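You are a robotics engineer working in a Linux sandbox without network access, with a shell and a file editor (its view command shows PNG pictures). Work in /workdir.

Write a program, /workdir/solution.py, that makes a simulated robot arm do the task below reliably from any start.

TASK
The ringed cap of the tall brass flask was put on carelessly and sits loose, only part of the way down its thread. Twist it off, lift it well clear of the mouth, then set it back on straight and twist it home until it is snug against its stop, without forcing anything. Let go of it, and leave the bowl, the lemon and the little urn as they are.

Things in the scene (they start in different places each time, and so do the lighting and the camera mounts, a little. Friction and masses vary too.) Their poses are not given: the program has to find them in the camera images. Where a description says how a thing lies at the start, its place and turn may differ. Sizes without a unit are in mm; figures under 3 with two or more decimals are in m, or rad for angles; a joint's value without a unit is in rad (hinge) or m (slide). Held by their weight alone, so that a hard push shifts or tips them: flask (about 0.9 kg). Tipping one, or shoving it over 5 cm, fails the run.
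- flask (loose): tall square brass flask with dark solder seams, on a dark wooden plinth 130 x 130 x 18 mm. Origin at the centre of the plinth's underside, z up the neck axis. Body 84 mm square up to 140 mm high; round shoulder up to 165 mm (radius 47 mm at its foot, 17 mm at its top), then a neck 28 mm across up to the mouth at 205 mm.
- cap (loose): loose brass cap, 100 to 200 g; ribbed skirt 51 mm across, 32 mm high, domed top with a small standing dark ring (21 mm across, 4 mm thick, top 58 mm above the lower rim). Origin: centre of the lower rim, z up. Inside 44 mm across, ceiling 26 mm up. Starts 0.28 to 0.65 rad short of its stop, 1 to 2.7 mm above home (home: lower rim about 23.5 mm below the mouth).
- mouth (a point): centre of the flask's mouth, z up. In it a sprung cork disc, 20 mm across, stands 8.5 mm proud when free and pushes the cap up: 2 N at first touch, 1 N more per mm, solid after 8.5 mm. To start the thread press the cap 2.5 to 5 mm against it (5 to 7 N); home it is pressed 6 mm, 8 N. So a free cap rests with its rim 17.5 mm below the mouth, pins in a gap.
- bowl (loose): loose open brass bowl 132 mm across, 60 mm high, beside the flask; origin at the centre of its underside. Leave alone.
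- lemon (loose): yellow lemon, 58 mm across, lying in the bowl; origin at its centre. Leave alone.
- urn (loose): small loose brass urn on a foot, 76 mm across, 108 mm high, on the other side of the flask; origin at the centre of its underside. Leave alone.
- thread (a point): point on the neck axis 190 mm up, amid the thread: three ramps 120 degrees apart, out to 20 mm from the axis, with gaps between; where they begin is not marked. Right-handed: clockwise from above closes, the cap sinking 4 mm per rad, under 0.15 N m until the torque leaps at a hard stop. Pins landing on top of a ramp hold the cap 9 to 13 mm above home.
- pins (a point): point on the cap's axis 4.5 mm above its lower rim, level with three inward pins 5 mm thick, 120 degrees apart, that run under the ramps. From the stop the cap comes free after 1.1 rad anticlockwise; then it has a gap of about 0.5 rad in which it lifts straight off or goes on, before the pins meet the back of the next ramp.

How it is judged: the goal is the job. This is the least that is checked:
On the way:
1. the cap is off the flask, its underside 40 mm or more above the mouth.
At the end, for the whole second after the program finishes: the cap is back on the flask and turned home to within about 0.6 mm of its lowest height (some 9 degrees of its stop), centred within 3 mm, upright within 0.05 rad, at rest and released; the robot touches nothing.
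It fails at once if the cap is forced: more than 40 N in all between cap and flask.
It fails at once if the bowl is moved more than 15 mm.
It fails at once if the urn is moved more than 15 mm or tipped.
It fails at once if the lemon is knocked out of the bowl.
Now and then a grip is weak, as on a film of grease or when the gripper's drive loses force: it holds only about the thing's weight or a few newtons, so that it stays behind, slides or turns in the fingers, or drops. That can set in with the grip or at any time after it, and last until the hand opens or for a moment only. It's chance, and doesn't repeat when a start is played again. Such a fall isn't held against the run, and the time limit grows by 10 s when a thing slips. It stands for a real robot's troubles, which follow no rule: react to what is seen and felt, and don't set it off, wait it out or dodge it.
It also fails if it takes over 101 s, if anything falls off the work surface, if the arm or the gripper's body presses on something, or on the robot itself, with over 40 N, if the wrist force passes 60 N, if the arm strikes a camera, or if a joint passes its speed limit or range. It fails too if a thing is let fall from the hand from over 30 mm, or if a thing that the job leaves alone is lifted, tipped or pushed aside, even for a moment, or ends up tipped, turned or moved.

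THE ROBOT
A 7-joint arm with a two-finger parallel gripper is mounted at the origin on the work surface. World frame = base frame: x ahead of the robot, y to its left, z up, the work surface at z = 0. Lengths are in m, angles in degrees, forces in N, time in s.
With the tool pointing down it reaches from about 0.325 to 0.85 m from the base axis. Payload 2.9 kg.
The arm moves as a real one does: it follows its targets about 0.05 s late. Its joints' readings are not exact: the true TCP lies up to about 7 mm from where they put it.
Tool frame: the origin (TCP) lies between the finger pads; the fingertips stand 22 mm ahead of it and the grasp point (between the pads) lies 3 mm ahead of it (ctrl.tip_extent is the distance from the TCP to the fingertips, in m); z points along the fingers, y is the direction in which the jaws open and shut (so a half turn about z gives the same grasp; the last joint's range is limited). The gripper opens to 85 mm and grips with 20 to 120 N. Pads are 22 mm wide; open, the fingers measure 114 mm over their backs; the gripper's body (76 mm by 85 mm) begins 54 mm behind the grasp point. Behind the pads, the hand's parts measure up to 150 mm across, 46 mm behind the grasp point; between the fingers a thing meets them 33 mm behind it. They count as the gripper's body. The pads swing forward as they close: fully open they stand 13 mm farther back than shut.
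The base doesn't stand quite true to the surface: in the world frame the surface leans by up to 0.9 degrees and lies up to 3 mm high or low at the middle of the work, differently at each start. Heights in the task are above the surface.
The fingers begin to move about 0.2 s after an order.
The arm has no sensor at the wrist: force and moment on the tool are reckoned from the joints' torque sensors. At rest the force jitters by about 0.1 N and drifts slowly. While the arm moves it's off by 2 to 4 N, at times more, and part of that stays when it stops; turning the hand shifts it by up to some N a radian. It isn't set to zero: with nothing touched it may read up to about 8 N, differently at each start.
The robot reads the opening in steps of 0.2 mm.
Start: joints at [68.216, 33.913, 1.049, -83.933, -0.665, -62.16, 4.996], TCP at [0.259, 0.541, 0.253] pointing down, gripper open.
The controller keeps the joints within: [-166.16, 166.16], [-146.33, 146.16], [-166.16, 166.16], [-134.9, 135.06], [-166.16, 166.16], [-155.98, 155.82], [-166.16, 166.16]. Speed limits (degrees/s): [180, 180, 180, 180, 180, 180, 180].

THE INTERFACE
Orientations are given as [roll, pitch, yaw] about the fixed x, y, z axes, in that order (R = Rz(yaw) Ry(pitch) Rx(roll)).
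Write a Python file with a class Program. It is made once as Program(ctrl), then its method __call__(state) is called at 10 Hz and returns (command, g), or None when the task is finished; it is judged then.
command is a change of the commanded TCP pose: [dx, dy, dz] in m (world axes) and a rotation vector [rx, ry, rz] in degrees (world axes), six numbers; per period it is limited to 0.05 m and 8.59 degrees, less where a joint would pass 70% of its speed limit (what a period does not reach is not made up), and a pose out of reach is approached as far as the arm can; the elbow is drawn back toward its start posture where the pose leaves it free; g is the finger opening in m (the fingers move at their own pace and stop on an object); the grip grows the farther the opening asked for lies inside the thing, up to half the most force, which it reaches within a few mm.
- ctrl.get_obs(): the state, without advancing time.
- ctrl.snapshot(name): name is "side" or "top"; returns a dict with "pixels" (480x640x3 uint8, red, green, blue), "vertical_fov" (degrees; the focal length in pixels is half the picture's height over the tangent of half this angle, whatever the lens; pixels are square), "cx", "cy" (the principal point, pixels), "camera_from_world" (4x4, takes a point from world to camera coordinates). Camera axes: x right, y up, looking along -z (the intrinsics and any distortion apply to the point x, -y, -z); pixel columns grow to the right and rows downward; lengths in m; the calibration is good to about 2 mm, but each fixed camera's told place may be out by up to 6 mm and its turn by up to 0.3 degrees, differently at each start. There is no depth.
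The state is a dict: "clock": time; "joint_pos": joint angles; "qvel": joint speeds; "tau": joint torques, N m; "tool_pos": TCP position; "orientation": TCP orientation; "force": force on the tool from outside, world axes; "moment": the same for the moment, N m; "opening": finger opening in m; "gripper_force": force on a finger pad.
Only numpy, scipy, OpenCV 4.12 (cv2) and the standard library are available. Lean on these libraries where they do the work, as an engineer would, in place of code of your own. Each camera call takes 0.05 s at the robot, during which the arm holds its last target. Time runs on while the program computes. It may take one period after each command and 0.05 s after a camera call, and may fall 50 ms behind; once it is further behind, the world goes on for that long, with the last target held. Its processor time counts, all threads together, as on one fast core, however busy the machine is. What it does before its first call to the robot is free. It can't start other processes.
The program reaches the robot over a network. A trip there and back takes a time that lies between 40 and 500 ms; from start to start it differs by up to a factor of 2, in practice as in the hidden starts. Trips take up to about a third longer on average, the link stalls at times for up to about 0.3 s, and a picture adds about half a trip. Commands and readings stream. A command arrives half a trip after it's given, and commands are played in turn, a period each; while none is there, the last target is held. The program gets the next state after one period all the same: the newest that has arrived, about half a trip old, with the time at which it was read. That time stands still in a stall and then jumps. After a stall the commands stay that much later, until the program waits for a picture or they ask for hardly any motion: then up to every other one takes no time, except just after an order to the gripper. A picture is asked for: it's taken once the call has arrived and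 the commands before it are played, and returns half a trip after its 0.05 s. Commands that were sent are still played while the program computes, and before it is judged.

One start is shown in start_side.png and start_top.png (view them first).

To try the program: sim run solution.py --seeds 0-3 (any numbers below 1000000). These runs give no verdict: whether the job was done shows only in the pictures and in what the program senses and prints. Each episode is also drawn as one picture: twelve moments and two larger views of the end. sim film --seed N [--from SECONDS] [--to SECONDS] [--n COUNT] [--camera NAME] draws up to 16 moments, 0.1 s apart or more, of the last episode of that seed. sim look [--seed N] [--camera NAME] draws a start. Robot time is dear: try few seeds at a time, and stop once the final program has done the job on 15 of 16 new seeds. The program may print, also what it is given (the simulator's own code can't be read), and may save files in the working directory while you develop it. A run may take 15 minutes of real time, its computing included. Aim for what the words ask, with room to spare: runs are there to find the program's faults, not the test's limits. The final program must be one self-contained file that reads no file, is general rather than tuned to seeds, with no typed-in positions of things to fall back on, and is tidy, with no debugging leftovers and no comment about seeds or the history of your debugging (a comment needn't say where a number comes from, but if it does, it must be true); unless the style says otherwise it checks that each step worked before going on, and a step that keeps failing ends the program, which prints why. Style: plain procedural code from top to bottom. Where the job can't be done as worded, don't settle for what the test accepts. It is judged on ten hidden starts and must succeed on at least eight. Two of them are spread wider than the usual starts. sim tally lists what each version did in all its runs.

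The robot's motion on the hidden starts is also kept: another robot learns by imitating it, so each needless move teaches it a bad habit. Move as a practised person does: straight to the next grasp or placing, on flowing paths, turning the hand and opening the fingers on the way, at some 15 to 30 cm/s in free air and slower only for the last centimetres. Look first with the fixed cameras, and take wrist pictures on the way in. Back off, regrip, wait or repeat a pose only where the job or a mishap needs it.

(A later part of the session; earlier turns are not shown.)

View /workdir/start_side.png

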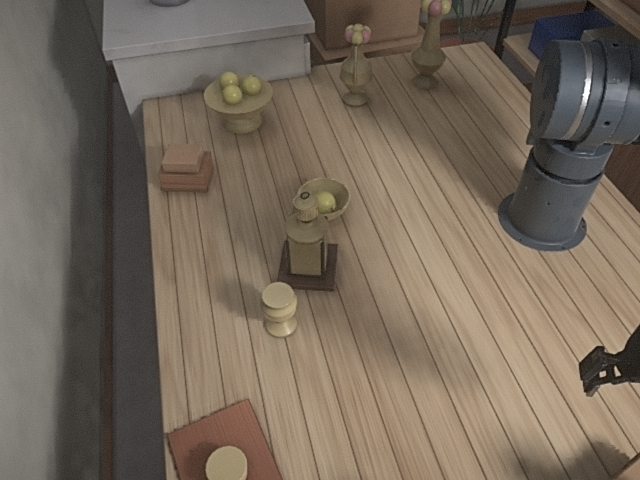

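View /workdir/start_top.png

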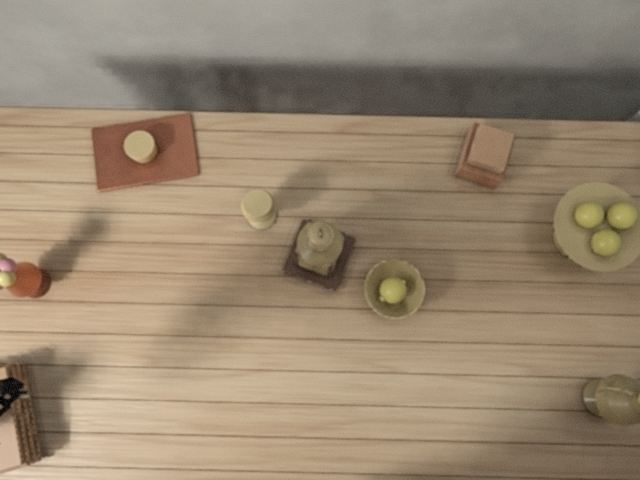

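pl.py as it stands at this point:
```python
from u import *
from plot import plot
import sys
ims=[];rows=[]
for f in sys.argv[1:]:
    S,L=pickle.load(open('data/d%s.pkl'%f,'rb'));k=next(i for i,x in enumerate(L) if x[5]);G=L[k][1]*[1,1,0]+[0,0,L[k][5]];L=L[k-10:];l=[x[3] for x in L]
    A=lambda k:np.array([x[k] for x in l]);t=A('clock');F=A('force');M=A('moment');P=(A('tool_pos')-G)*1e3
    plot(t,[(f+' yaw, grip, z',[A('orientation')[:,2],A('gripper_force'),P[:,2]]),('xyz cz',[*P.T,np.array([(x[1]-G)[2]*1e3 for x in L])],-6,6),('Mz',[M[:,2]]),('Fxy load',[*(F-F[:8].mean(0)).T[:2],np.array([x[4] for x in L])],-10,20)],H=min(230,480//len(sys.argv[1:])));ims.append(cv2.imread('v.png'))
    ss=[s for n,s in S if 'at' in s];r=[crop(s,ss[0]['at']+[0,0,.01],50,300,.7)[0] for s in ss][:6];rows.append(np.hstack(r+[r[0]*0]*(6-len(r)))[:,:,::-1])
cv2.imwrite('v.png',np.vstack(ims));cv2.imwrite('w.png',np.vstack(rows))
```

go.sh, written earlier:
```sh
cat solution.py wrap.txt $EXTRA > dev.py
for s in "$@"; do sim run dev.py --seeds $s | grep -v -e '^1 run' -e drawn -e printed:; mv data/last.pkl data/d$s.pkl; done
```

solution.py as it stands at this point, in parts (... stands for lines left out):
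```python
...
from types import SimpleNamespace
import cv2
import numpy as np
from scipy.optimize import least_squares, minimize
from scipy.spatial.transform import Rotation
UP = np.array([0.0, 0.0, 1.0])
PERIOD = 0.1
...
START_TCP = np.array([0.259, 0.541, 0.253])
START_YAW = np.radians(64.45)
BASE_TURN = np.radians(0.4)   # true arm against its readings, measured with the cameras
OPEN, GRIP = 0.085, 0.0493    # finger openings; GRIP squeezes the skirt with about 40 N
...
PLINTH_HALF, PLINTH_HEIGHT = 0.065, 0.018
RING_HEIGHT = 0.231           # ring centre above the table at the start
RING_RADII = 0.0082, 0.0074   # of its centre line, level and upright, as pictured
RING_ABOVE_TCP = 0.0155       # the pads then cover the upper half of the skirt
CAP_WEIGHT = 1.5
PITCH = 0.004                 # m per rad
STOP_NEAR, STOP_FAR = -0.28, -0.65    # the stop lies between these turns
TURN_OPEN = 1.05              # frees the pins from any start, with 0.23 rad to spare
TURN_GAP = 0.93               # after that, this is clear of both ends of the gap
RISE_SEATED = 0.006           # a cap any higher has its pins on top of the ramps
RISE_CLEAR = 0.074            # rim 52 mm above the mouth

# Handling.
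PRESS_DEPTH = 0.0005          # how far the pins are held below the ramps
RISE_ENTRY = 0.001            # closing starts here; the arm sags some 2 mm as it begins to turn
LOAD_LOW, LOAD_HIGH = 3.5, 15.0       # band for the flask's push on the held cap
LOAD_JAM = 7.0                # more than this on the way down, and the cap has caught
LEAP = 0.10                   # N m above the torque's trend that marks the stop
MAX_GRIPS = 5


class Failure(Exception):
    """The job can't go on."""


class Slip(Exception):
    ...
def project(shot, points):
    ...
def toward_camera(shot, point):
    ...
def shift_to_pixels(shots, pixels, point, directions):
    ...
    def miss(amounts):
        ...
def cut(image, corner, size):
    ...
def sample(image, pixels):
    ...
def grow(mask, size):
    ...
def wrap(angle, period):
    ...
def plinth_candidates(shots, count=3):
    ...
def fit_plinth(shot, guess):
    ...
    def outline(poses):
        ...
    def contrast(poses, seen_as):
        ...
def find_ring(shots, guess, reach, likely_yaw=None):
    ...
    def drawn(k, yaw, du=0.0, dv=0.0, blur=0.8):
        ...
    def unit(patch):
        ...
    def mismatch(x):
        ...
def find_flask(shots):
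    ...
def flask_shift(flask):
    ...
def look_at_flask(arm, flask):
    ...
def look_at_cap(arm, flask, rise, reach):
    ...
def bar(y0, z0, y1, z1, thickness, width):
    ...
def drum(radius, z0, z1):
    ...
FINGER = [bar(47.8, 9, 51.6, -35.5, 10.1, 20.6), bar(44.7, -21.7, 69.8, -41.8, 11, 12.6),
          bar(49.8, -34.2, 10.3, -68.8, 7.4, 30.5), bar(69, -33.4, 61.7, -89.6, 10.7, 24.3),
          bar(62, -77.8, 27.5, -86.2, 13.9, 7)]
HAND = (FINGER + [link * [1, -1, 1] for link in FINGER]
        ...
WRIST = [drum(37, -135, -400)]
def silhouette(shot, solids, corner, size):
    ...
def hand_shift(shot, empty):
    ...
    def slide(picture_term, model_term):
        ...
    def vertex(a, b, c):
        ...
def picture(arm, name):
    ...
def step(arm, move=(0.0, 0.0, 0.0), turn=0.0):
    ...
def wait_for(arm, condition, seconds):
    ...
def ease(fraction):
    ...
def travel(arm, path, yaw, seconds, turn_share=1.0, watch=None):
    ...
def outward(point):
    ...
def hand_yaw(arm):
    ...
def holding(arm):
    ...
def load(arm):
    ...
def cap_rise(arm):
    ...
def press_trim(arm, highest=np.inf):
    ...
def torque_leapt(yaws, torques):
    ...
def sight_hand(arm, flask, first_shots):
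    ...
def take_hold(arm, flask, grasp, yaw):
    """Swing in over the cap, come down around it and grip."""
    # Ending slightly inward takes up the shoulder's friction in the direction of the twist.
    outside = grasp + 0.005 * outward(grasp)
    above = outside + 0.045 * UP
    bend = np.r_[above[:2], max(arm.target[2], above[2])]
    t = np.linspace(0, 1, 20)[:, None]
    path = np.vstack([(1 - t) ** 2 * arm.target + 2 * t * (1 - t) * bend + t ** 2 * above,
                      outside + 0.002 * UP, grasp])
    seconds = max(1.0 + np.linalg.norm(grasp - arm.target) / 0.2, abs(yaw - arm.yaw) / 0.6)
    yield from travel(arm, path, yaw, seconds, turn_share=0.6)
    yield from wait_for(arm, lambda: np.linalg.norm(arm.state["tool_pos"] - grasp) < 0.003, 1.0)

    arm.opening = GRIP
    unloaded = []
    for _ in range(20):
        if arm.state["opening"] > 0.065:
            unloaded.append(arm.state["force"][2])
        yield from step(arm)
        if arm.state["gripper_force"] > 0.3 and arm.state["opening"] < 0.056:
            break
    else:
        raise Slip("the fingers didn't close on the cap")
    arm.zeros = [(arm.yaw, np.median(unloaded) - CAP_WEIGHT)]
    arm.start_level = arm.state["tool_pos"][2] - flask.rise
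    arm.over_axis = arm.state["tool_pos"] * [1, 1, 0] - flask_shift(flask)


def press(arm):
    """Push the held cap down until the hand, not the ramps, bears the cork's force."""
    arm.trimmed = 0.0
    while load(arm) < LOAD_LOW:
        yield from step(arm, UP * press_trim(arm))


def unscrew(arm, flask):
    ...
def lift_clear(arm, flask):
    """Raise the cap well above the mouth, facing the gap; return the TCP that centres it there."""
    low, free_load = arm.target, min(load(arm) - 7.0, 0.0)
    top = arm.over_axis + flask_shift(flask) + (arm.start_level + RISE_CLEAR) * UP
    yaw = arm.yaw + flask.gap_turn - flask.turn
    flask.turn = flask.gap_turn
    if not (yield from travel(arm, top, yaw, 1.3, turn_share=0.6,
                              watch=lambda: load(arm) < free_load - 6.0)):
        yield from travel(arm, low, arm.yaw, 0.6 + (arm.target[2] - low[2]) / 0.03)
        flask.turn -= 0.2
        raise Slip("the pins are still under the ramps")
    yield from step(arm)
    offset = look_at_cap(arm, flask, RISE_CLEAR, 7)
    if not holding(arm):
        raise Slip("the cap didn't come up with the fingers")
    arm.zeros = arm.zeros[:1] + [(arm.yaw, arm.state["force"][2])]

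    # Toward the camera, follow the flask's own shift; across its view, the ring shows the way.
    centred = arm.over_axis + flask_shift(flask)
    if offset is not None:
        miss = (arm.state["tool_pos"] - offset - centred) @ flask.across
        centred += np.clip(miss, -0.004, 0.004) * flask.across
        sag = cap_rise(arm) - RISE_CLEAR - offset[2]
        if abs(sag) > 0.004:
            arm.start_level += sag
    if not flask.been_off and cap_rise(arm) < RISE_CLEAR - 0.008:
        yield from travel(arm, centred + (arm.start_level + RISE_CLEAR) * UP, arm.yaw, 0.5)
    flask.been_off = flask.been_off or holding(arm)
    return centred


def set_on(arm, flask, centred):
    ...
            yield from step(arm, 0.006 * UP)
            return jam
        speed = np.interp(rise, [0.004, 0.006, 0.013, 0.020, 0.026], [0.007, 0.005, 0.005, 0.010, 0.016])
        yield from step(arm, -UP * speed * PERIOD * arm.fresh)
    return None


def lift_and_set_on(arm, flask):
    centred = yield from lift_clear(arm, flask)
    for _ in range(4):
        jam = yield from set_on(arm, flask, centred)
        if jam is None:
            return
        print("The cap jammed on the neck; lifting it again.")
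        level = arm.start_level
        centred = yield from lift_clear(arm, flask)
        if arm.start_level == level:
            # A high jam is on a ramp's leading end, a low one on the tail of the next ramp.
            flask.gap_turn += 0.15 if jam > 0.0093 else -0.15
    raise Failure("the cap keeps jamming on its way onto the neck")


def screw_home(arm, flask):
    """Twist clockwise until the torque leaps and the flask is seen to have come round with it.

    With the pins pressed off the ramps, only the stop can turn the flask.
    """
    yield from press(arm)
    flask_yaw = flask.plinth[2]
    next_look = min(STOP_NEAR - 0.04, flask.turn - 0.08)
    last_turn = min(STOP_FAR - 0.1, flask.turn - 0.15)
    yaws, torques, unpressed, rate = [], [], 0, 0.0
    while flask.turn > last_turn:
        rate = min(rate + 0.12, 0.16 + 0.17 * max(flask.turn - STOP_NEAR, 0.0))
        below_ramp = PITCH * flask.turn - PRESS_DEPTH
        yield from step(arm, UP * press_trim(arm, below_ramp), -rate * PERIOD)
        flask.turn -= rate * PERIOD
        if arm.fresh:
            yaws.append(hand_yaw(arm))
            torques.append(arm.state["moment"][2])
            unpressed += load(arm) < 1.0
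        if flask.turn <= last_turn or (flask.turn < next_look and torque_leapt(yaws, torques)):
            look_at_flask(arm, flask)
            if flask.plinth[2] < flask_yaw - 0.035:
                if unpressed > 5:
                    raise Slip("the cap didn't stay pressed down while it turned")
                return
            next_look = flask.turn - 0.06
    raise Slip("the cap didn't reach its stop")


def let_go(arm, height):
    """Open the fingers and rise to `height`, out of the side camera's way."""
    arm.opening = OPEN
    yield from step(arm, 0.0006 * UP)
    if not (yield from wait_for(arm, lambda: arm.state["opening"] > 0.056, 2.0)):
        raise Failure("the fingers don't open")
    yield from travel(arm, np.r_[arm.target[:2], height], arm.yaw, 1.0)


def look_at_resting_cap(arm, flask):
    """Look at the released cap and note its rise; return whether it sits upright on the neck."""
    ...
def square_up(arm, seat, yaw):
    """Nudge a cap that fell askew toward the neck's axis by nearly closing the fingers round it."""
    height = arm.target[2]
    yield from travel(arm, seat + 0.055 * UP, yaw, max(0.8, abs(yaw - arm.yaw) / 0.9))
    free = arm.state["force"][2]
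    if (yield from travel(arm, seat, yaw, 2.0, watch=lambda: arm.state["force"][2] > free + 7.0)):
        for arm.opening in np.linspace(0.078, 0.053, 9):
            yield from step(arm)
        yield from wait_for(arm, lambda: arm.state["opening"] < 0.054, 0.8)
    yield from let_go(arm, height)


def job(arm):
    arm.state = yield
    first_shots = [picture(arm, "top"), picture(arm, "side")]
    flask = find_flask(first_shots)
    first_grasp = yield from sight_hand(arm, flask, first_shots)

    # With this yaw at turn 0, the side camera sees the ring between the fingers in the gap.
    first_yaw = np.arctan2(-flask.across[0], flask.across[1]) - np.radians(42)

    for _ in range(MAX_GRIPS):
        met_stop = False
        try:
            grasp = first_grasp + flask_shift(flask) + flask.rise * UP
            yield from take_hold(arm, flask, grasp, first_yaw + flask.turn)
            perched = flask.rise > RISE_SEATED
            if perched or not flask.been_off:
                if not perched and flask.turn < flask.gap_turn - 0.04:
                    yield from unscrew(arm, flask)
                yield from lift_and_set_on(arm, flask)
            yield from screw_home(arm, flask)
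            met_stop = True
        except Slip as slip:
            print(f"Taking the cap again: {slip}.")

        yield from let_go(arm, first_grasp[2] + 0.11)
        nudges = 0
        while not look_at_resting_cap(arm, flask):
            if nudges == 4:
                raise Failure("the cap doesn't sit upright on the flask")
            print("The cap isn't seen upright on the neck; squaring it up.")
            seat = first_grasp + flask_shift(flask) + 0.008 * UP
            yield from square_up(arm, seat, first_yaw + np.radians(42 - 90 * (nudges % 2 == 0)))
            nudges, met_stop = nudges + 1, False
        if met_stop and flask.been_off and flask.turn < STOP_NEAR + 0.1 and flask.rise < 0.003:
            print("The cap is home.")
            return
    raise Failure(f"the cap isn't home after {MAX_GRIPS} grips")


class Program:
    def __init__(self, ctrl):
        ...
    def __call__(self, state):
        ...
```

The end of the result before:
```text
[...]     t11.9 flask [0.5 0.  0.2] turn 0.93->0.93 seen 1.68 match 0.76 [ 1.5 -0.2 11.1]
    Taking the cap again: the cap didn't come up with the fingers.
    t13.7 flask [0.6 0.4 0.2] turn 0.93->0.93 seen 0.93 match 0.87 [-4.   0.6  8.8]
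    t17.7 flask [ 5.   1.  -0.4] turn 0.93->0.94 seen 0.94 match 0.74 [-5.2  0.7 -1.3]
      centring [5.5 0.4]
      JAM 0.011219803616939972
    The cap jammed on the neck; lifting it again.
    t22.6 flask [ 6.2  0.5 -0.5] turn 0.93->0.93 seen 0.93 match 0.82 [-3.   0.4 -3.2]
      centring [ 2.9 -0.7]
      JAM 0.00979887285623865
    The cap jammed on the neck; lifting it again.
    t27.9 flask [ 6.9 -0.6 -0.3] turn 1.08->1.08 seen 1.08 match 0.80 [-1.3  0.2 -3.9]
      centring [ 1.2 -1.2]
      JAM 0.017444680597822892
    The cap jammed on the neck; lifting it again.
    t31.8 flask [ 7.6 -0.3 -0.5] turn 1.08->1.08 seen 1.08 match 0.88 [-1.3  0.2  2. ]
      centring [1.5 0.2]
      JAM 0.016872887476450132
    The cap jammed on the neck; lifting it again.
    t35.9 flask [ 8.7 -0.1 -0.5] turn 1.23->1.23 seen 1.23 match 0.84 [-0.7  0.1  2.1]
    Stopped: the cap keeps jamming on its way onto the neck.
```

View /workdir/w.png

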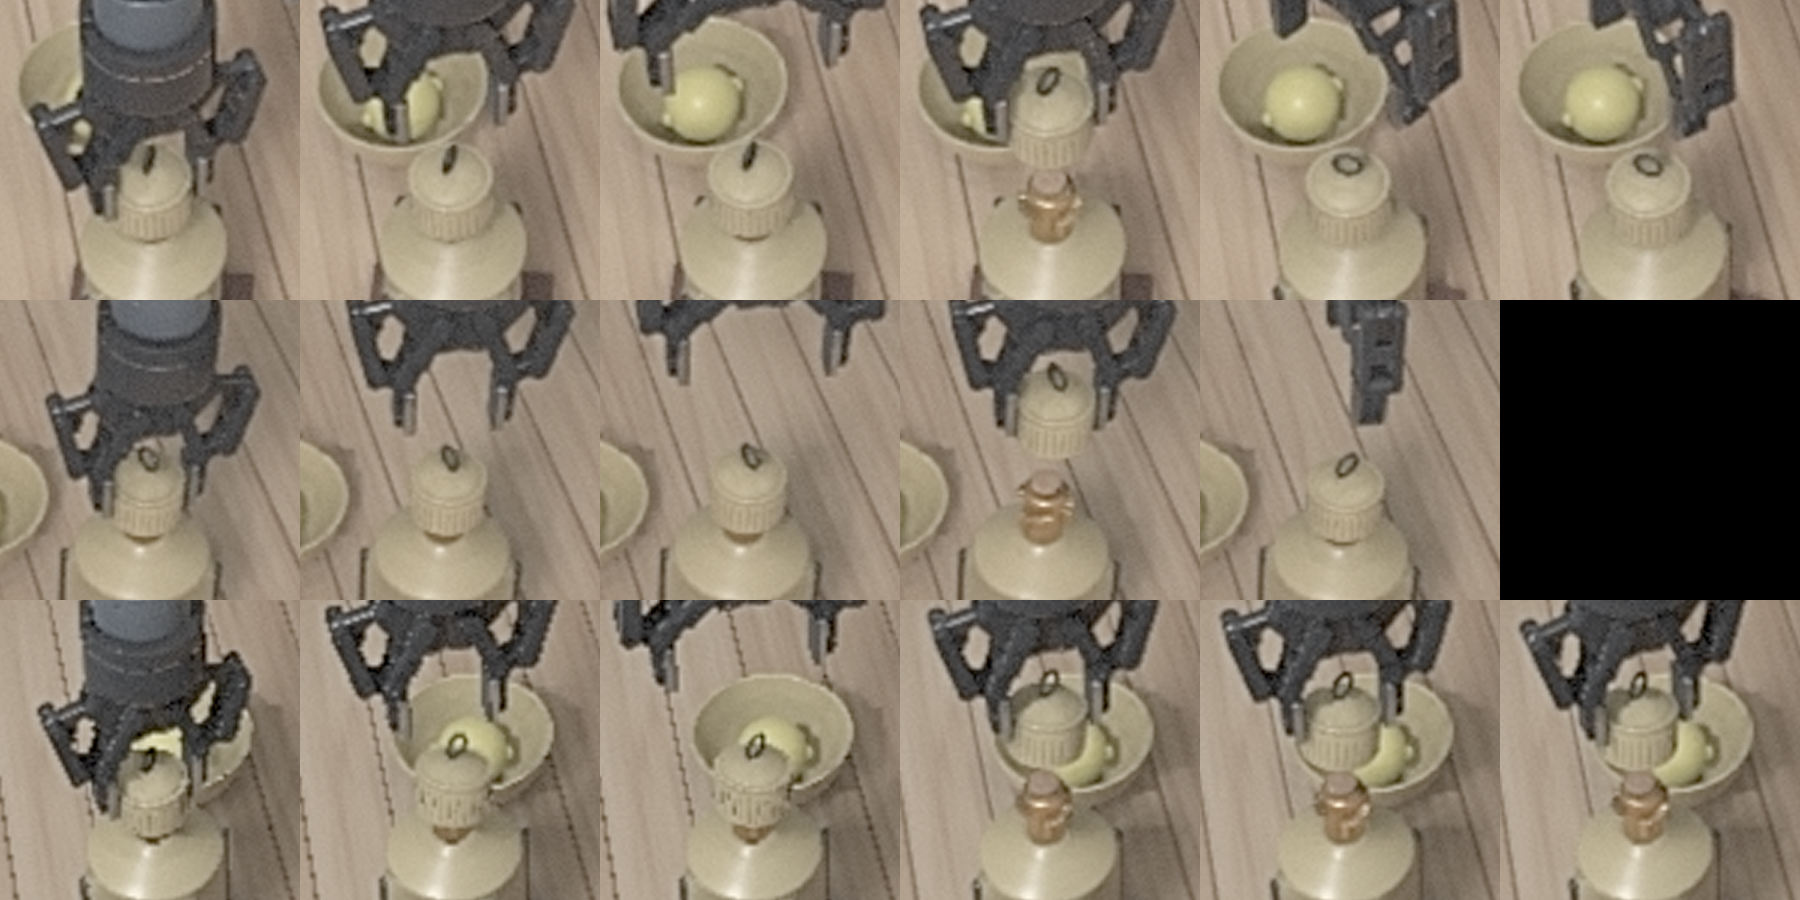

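```bash
cd /workdir; python3 pl.py 13 14
```

View /workdir/v.png

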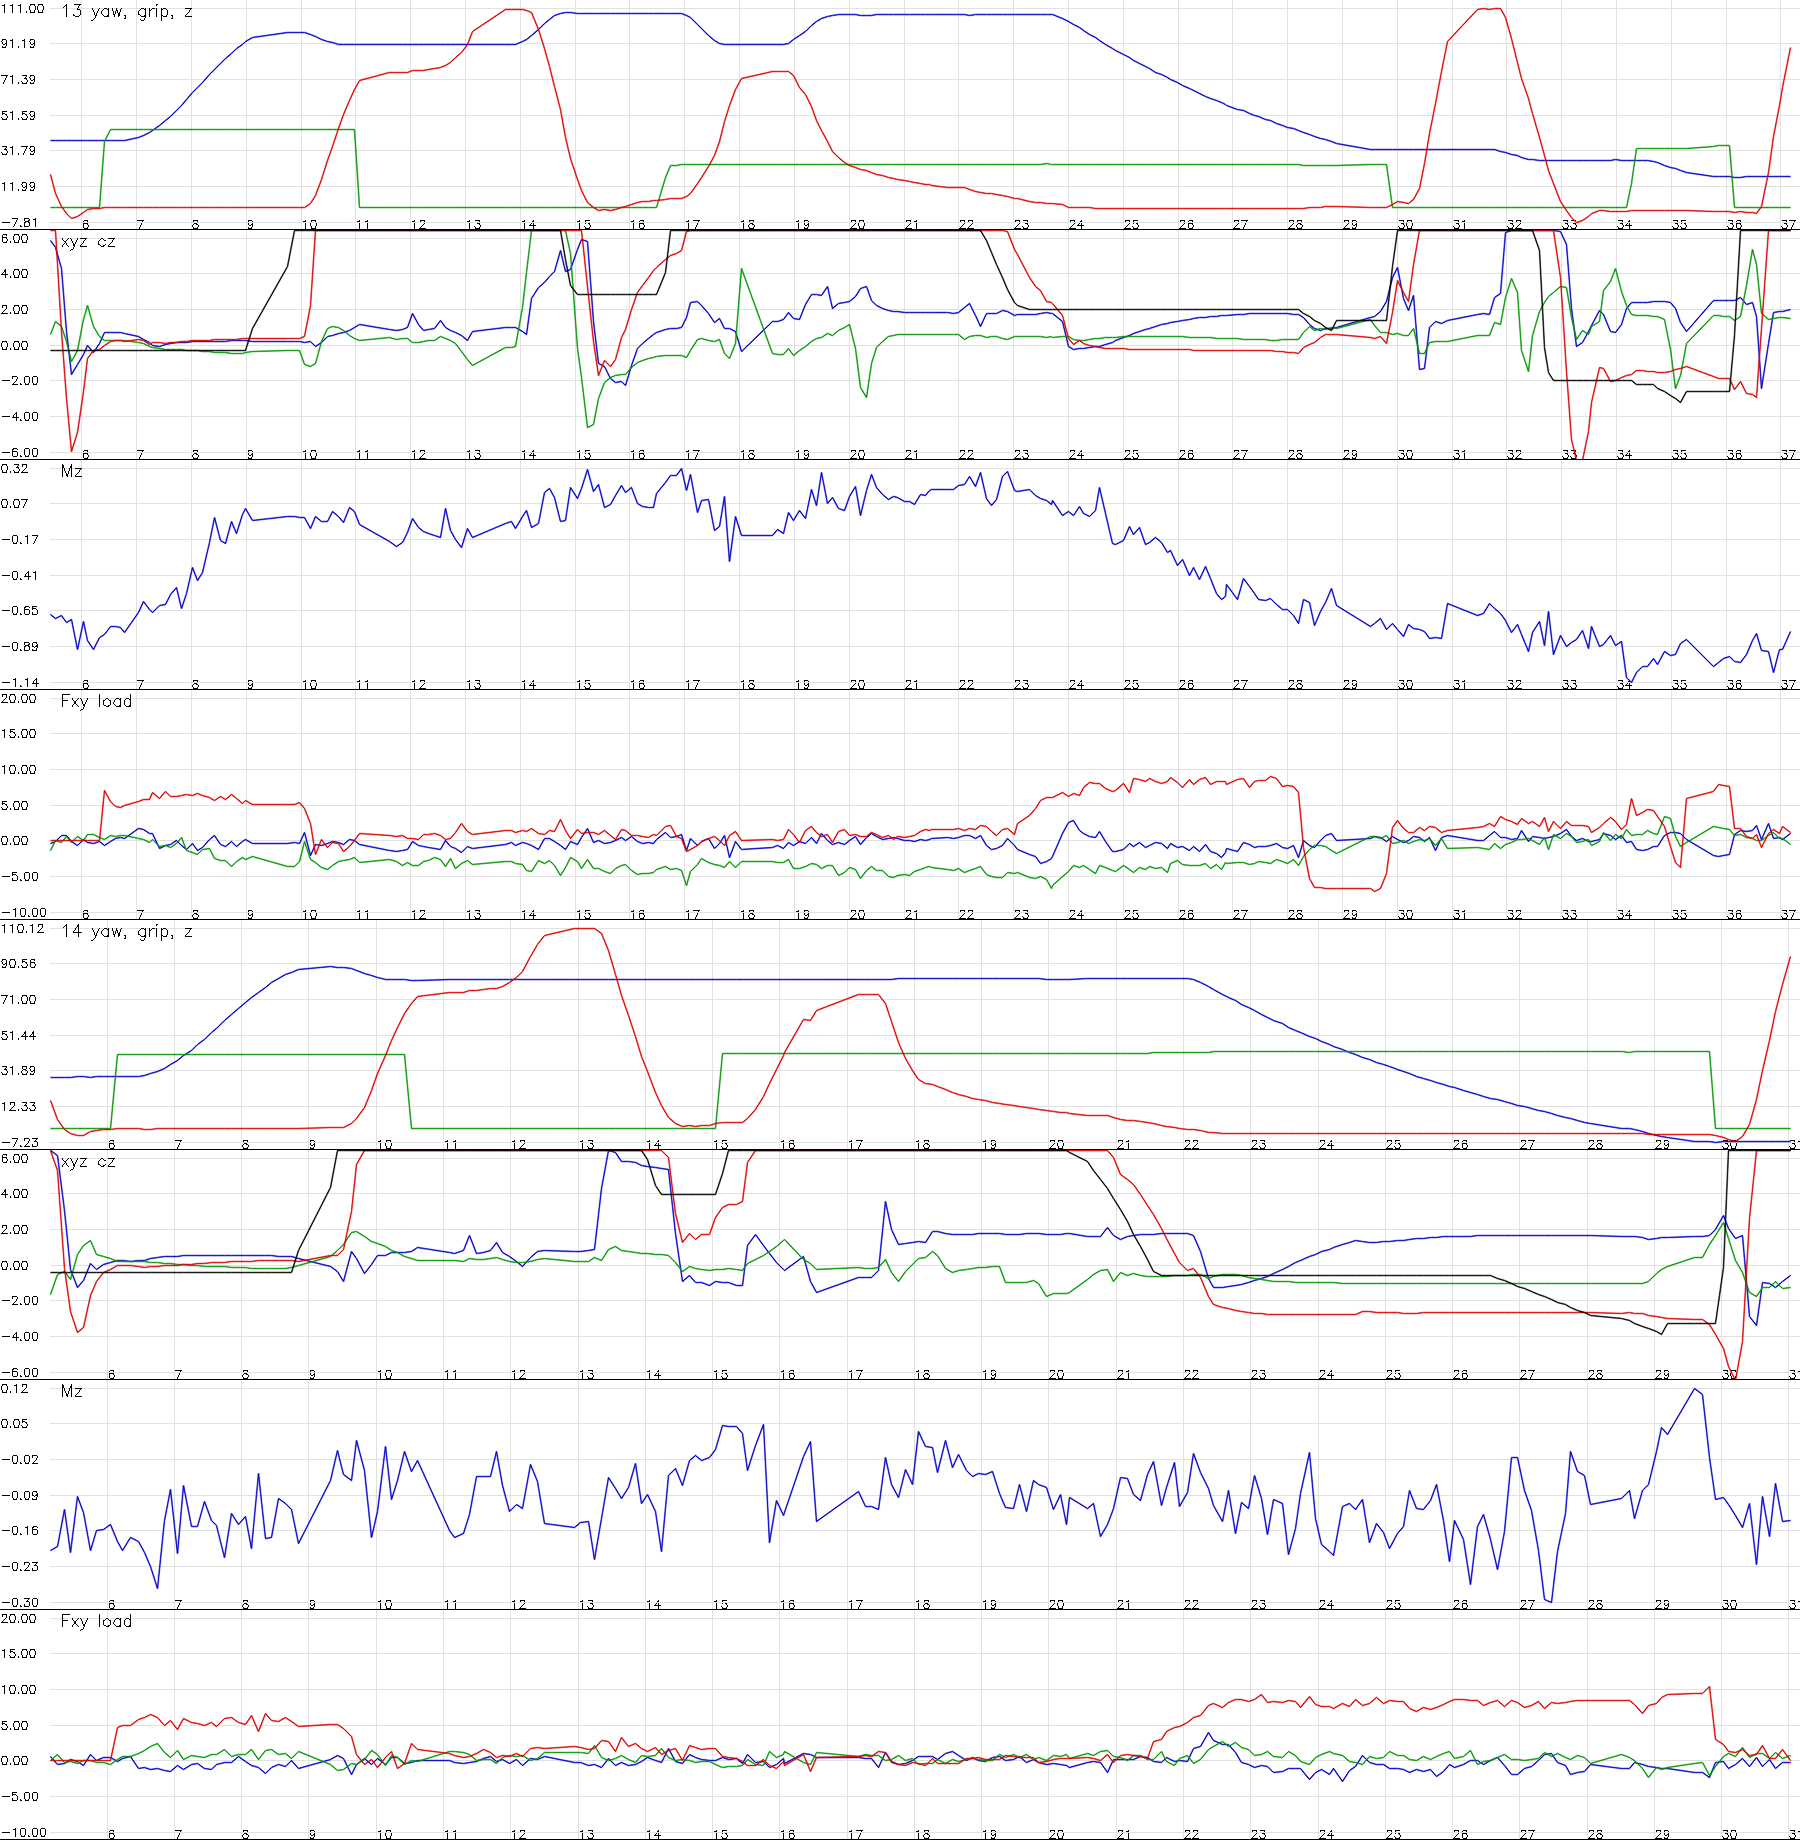

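```bash
cd /workdir; python3 - <<'E'
s=open('solution.py').read()
def rep(a,b):
    global s
    assert a in s,a
    s=s.replace(a,b)
def between(a,b,new):
    global s
    i=s.index(a);j=s.index(b,i);s=s[:i]+new+s[j:]
rep("RISE_ENTRY = 0.001  ","RISE_ENTRY = 0.0005 ")
rep('''bears the cork's force."""
    arm.trimmed = 0.0
''','''bears the cork's force."""
''')
rep('''    arm.start_level = arm.state["tool_pos"][2] - flask.rise
''','''    arm.start_level = arm.state["tool_pos"][2] - flask.rise
    arm.trimmed = 0.0
''')
rep('''    offset = look_at_cap(arm, flask, RISE_CLEAR, 7)
    if not holding(arm):
        raise Slip("the cap didn't come up with the fingers")
''','''    offset = look_at_cap(arm, flask, RISE_CLEAR, 7) if holding(arm) else None
    if not holding(arm):
        flask.turn = flask.gap_turn
        raise Slip("the cap didn't come up with the fingers")
''')
between("def lift_and_set_on(","def let_go(",'''def lift_and_set_on(arm, flask):
    """Take the cap off and put it back, with a second try if it jams."""
    centred = yield from lift_clear(arm, flask)
    jam = yield from set_on(arm, flask, centred)
    if jam is None:
        return
    print("The cap jammed on the neck; lifting it again.")
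    level, gap_turn = arm.start_level, flask.gap_turn
    centred = yield from lift_clear(arm, flask)
    if arm.start_level == level:
        # A high jam is on a ramp's leading end, a low one on the tail of the next ramp.
        flask.gap_turn += 0.15 if jam > 0.0093 else -0.15
    if (yield from set_on(arm, flask, centred)) is not None:
        flask.gap_turn = gap_turn
        raise Slip("the cap jammed twice")


def screw_home(arm, flask):
    """Twist clockwise until the torque leaps and the flask is seen to have come round with it.

    With the pins pressed off the ramps, only the stop can turn the flask.
    """
    arm.trimmed = 0.0
    yield from press(arm)
    flask_yaw = flask.plinth[2]
    may_look = min(STOP_NEAR - 0.04, flask.turn - 0.08)
    must_look = min(STOP_FAR - 0.08, flask.turn - 0.15)
    last_turn = must_look - 0.33
    yaws, torques, rate = [], [], 0.0
    while flask.turn > last_turn:
        if load(arm) < 1.0:
            yield from press(arm)
            look_at_flask(arm, flask)
            flask_yaw, rate = flask.plinth[2], 0.0
        rate = min(rate + 0.12, 0.16 + 0.17 * max(flask.turn - STOP_NEAR, 0.0))
        below_ramp = PITCH * flask.turn - PRESS_DEPTH
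        yield from step(arm, UP * press_trim(arm, below_ramp), -rate * PERIOD)
        flask.turn -= rate * PERIOD
        if arm.fresh:
            yaws.append(hand_yaw(arm))
            torques.append(arm.state["moment"][2])
        if flask.turn < must_look or (flask.turn < may_look and torque_leapt(yaws, torques)):
            look_at_flask(arm, flask)
            if flask.plinth[2] < flask_yaw - 0.035 and load(arm) > 1.0:
                return
            may_look, must_look = flask.turn - 0.06, min(must_look, flask.turn - 0.15)
    raise Slip("the cap didn't reach its stop")


''')
rep('''        nudges = 0
        while not look_at_resting_cap(arm, flask):
            if nudges == 4:
                raise Failure("the cap doesn't sit upright on the flask")
            print("The cap isn't seen upright on the neck; squaring it up.")
            seat = first_grasp + flask_shift(flask) + 0.008 * UP
            yield from square_up(arm, seat, first_yaw + np.radians(42 - 90 * (nudges % 2 == 0)))
            nudges, met_stop = nudges + 1, False
        if met_stop and flask.been_off and flask.turn < STOP_NEAR + 0.1 and flask.rise < 0.003:''','''        for nudges in range(MAX_NUDGES + 1):
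            upright = look_at_resting_cap(arm, flask)
            if upright and (flask.rise <= RISE_SEATED or nudges >= 2):
                break
            if nudges == MAX_NUDGES:
                raise Failure("the cap isn't seen upright on the flask")
            print("The cap isn't seated on the neck; squaring it up.")
            seat = first_grasp + flask_shift(flask) + 0.008 * UP
            yield from square_up(arm, seat, camera_yaw - np.pi / 2 * (nudges % 2))
            met_stop = False
        if met_stop and flask.been_off and flask.turn < STOP_NEAR + 0.2 and flask.rise < 0.003:''')
rep("    first_yaw = np.arctan2(-flask.across[0], flask.across[1]) - np.radians(42)","    camera_yaw = np.arctan2(-flask.across[0], flask.across[1])\n    first_yaw = camera_yaw - np.radians(42)")
rep("MAX_GRIPS = 5","MAX_GRIPS, MAX_NUDGES = 5, 4")
rep("RISE_SEATED = 0.006 ","RISE_SEATED = 0.0065")
rep("np.linspace(0.078, 0.053, 9)","np.linspace(0.078, 0.0515, 9)")
rep('arm.state["opening"] < 0.054, 0.8','arm.state["opening"] < 0.053, 0.8')
open('solution.py','w').write(s)
E
cat > drop2.txt <<'E'
_d=[0];_lc=lift_clear
def lift_clear(arm,flask):
    c=yield from _lc(arm,flask)
    if not _d[0]:
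        _d[0]=1;yield from travel(arm,arm.target+[0,.0035,0],arm.yaw,.5);yield from wait_for(arm,lambda:False,.5)
        arm.opening=.054;yield from wait_for(arm,lambda:False,.6);arm.opening=GRIP
        raise Slip('injected drop')
    return c
E
EXTRA=drop.txt bash go.sh 15; EXTRA=drop2.txt bash go.sh 13 16; python3 pl.py 15 13 16
```

View /workdir/w.png

```text
seed 15: ran (42.53 s, 0.6 s of it while the program computed)
  peaks (forces smoothed over 0.04 s; joint_speed as a share of its limit): {'wrist_N': 8.12, 'joint_speed': 0.41}
    t10.1 flask [0.2 0.3 0.1] turn 1.05->1.05 seen 1.05 match 0.80 [ 0.7 -0.1  2.3]
    t11.9 flask [0.5 0.  0.2] turn 0.93->0.93 seen 1.67 match 0.76 [ 1.6 -0.2 11.8]
    Taking the cap again: the cap didn't come up with the fingers.
    t13.8 flask [0.6 0.2 0.1] turn 0.93->0.93 seen 0.07 match 0.61 None
    The cap isn't seated on the neck; squaring it up.
    t19.7 flask [7.9 0.2 0.1] turn 0.93->0.93 seen 0.93 match 0.59 None
    The cap isn't seated on the neck; squaring it up.
    t26.7 flask [8.2 0.8 0.1] turn 0.93->0.93 seen 1.88 match 0.69 [15.  -2.1 -5.4]
    The cap isn't seated on the neck; squaring it up.
    t33.7 flask [16.   0.3 -0.1] turn 0.93->0.94 seen 1.92 match 0.77 [10.8 -1.5  4.7]
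    The cap isn't seated on the neck; squaring it up.
    t41.1 flask [16.   0.3 -0.1] turn 0.94->0.94 seen 1.87 match 0.77 [10.8 -1.5  3.9]
    Stopped: the cap isn't seen upright on the flask.
seed 13: ran (44.99 s, 0.6 s of it while the program computed)
  peaks (forces smoothed over 0.04 s; joint_speed as a share of its limit): {'wrist_N': 8.45, 'joint_speed': 0.41}
    t9.5 flask [ 0.1  0.2 -0.1] turn 1.05->1.05 seen 1.05 match 0.96 [ 0.6 -0.1  1.5]
    t11.3 flask [-0.2 -1.   0. ] turn 0.93->0.93 seen 0.93 match 0.95 [ 0.8 -0.1 -1.4]
    Taking the cap again: injected drop.
    t15.3 flask [-0.  -0.9 -0.3] turn 0.93->0.93 seen 0.33 match 0.68 [-2.9  0.5 10. ]
    The cap isn't seated on the neck; squaring it up.
    t21.9 flask [ 3.4 -0.8 -0.2] turn 0.93->0.93 seen 0.33 match 0.48 None
    The cap isn't seated on the neck; squaring it up.
    t29.2 flask [ 3.1 -7.  -0.5] turn 0.93->0.94 seen 1.32 match 0.73 [-15.    2.8 -35.2]
    The cap isn't seated on the neck; squaring it up.
    t36.2 flask [ 7.3 -7.8 -1. ] turn 0.94->0.95 seen 0.95 match 0.37 None
    The cap isn't seated on the neck; squaring it up.
    t43.5 flask [  6.6 -14.3  -1.7] turn 0.95->0.96 seen 0.96 match 0.85 [ -8.5   1.6 -16.8]
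    Stopped: the cap isn't seen upright on the flask.
seed 16: ran (60.19 s, 0.65 s of it while the program computed)
  peaks (forces smoothed over 0.04 s; joint_speed as a share of its limit): {'wrist_N': 11.74, 'joint_speed': 0.41}
    t10.2 flask [-0.2  1.1 -0.1] turn 1.05->1.05 seen 1.05 match 0.85 [ 0.8 -0.3  2.5]
    t12.2 flask [-0.1  1.2 -0. ] turn 0.93->0.93 seen 0.93 match 0.88 [-1.   0.4  1.4]
    Taking the cap again: injected drop.
    t15.9 flask [-0.   0.8  0.1] turn 0.93->0.51 seen 0.51 match 0.94 [-12.7   4.8 -10.3]
    The cap isn't seated on the neck; squaring it up.
    t22.5 flask [ 1.9 -0.6  0.1] turn 0.51->0.51 seen 0.51 match 0.89 [-11.3   4.2 -10.2]
    The cap isn't seated on the neck; squaring it up.
    t29.8 flask [ 1.3 -2.3  0.4] turn 0.51->0.51 seen 0.51 match 0.86 [-10.2   3.8  -4.3]
    The cap isn't seated on the neck; squaring it up.
    t37.0 flask [ 3.9 -2.4  0.3] turn 0.51->0.51 seen 0.51 match 0.90 [-3.7  1.4 -4.2]
    t43.3 stop? flask [ 3.9 -3.  -1. ] 0.11
    Taking the cap again: the fingers slide down the cap.
    t48.8 flask [ 2.8 -2.7 -2.2] turn -0.41->-0.39 seen -0.39 match 0.88 [ 1.6 -0.6 -5.5]
    t52.9 stop? flask [ 1.9 -3.6 -3.5] -0.49
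    t54.9 stop? flask [ 1.9 -3.9 -3.4] -0.75
    t55.8 stop? flask [ 2.5 -4.1 -4. ] -0.8
    t56.6 stop? flask [ 3.4 -4.  -8.1] -0.79
    t58.7 flask [ 3.4 -4.3 -8.4] turn -0.79->-0.79 seen -0.79 match 0.76 [ 0.5 -0.2 -6.9]
    The cap is home.
```

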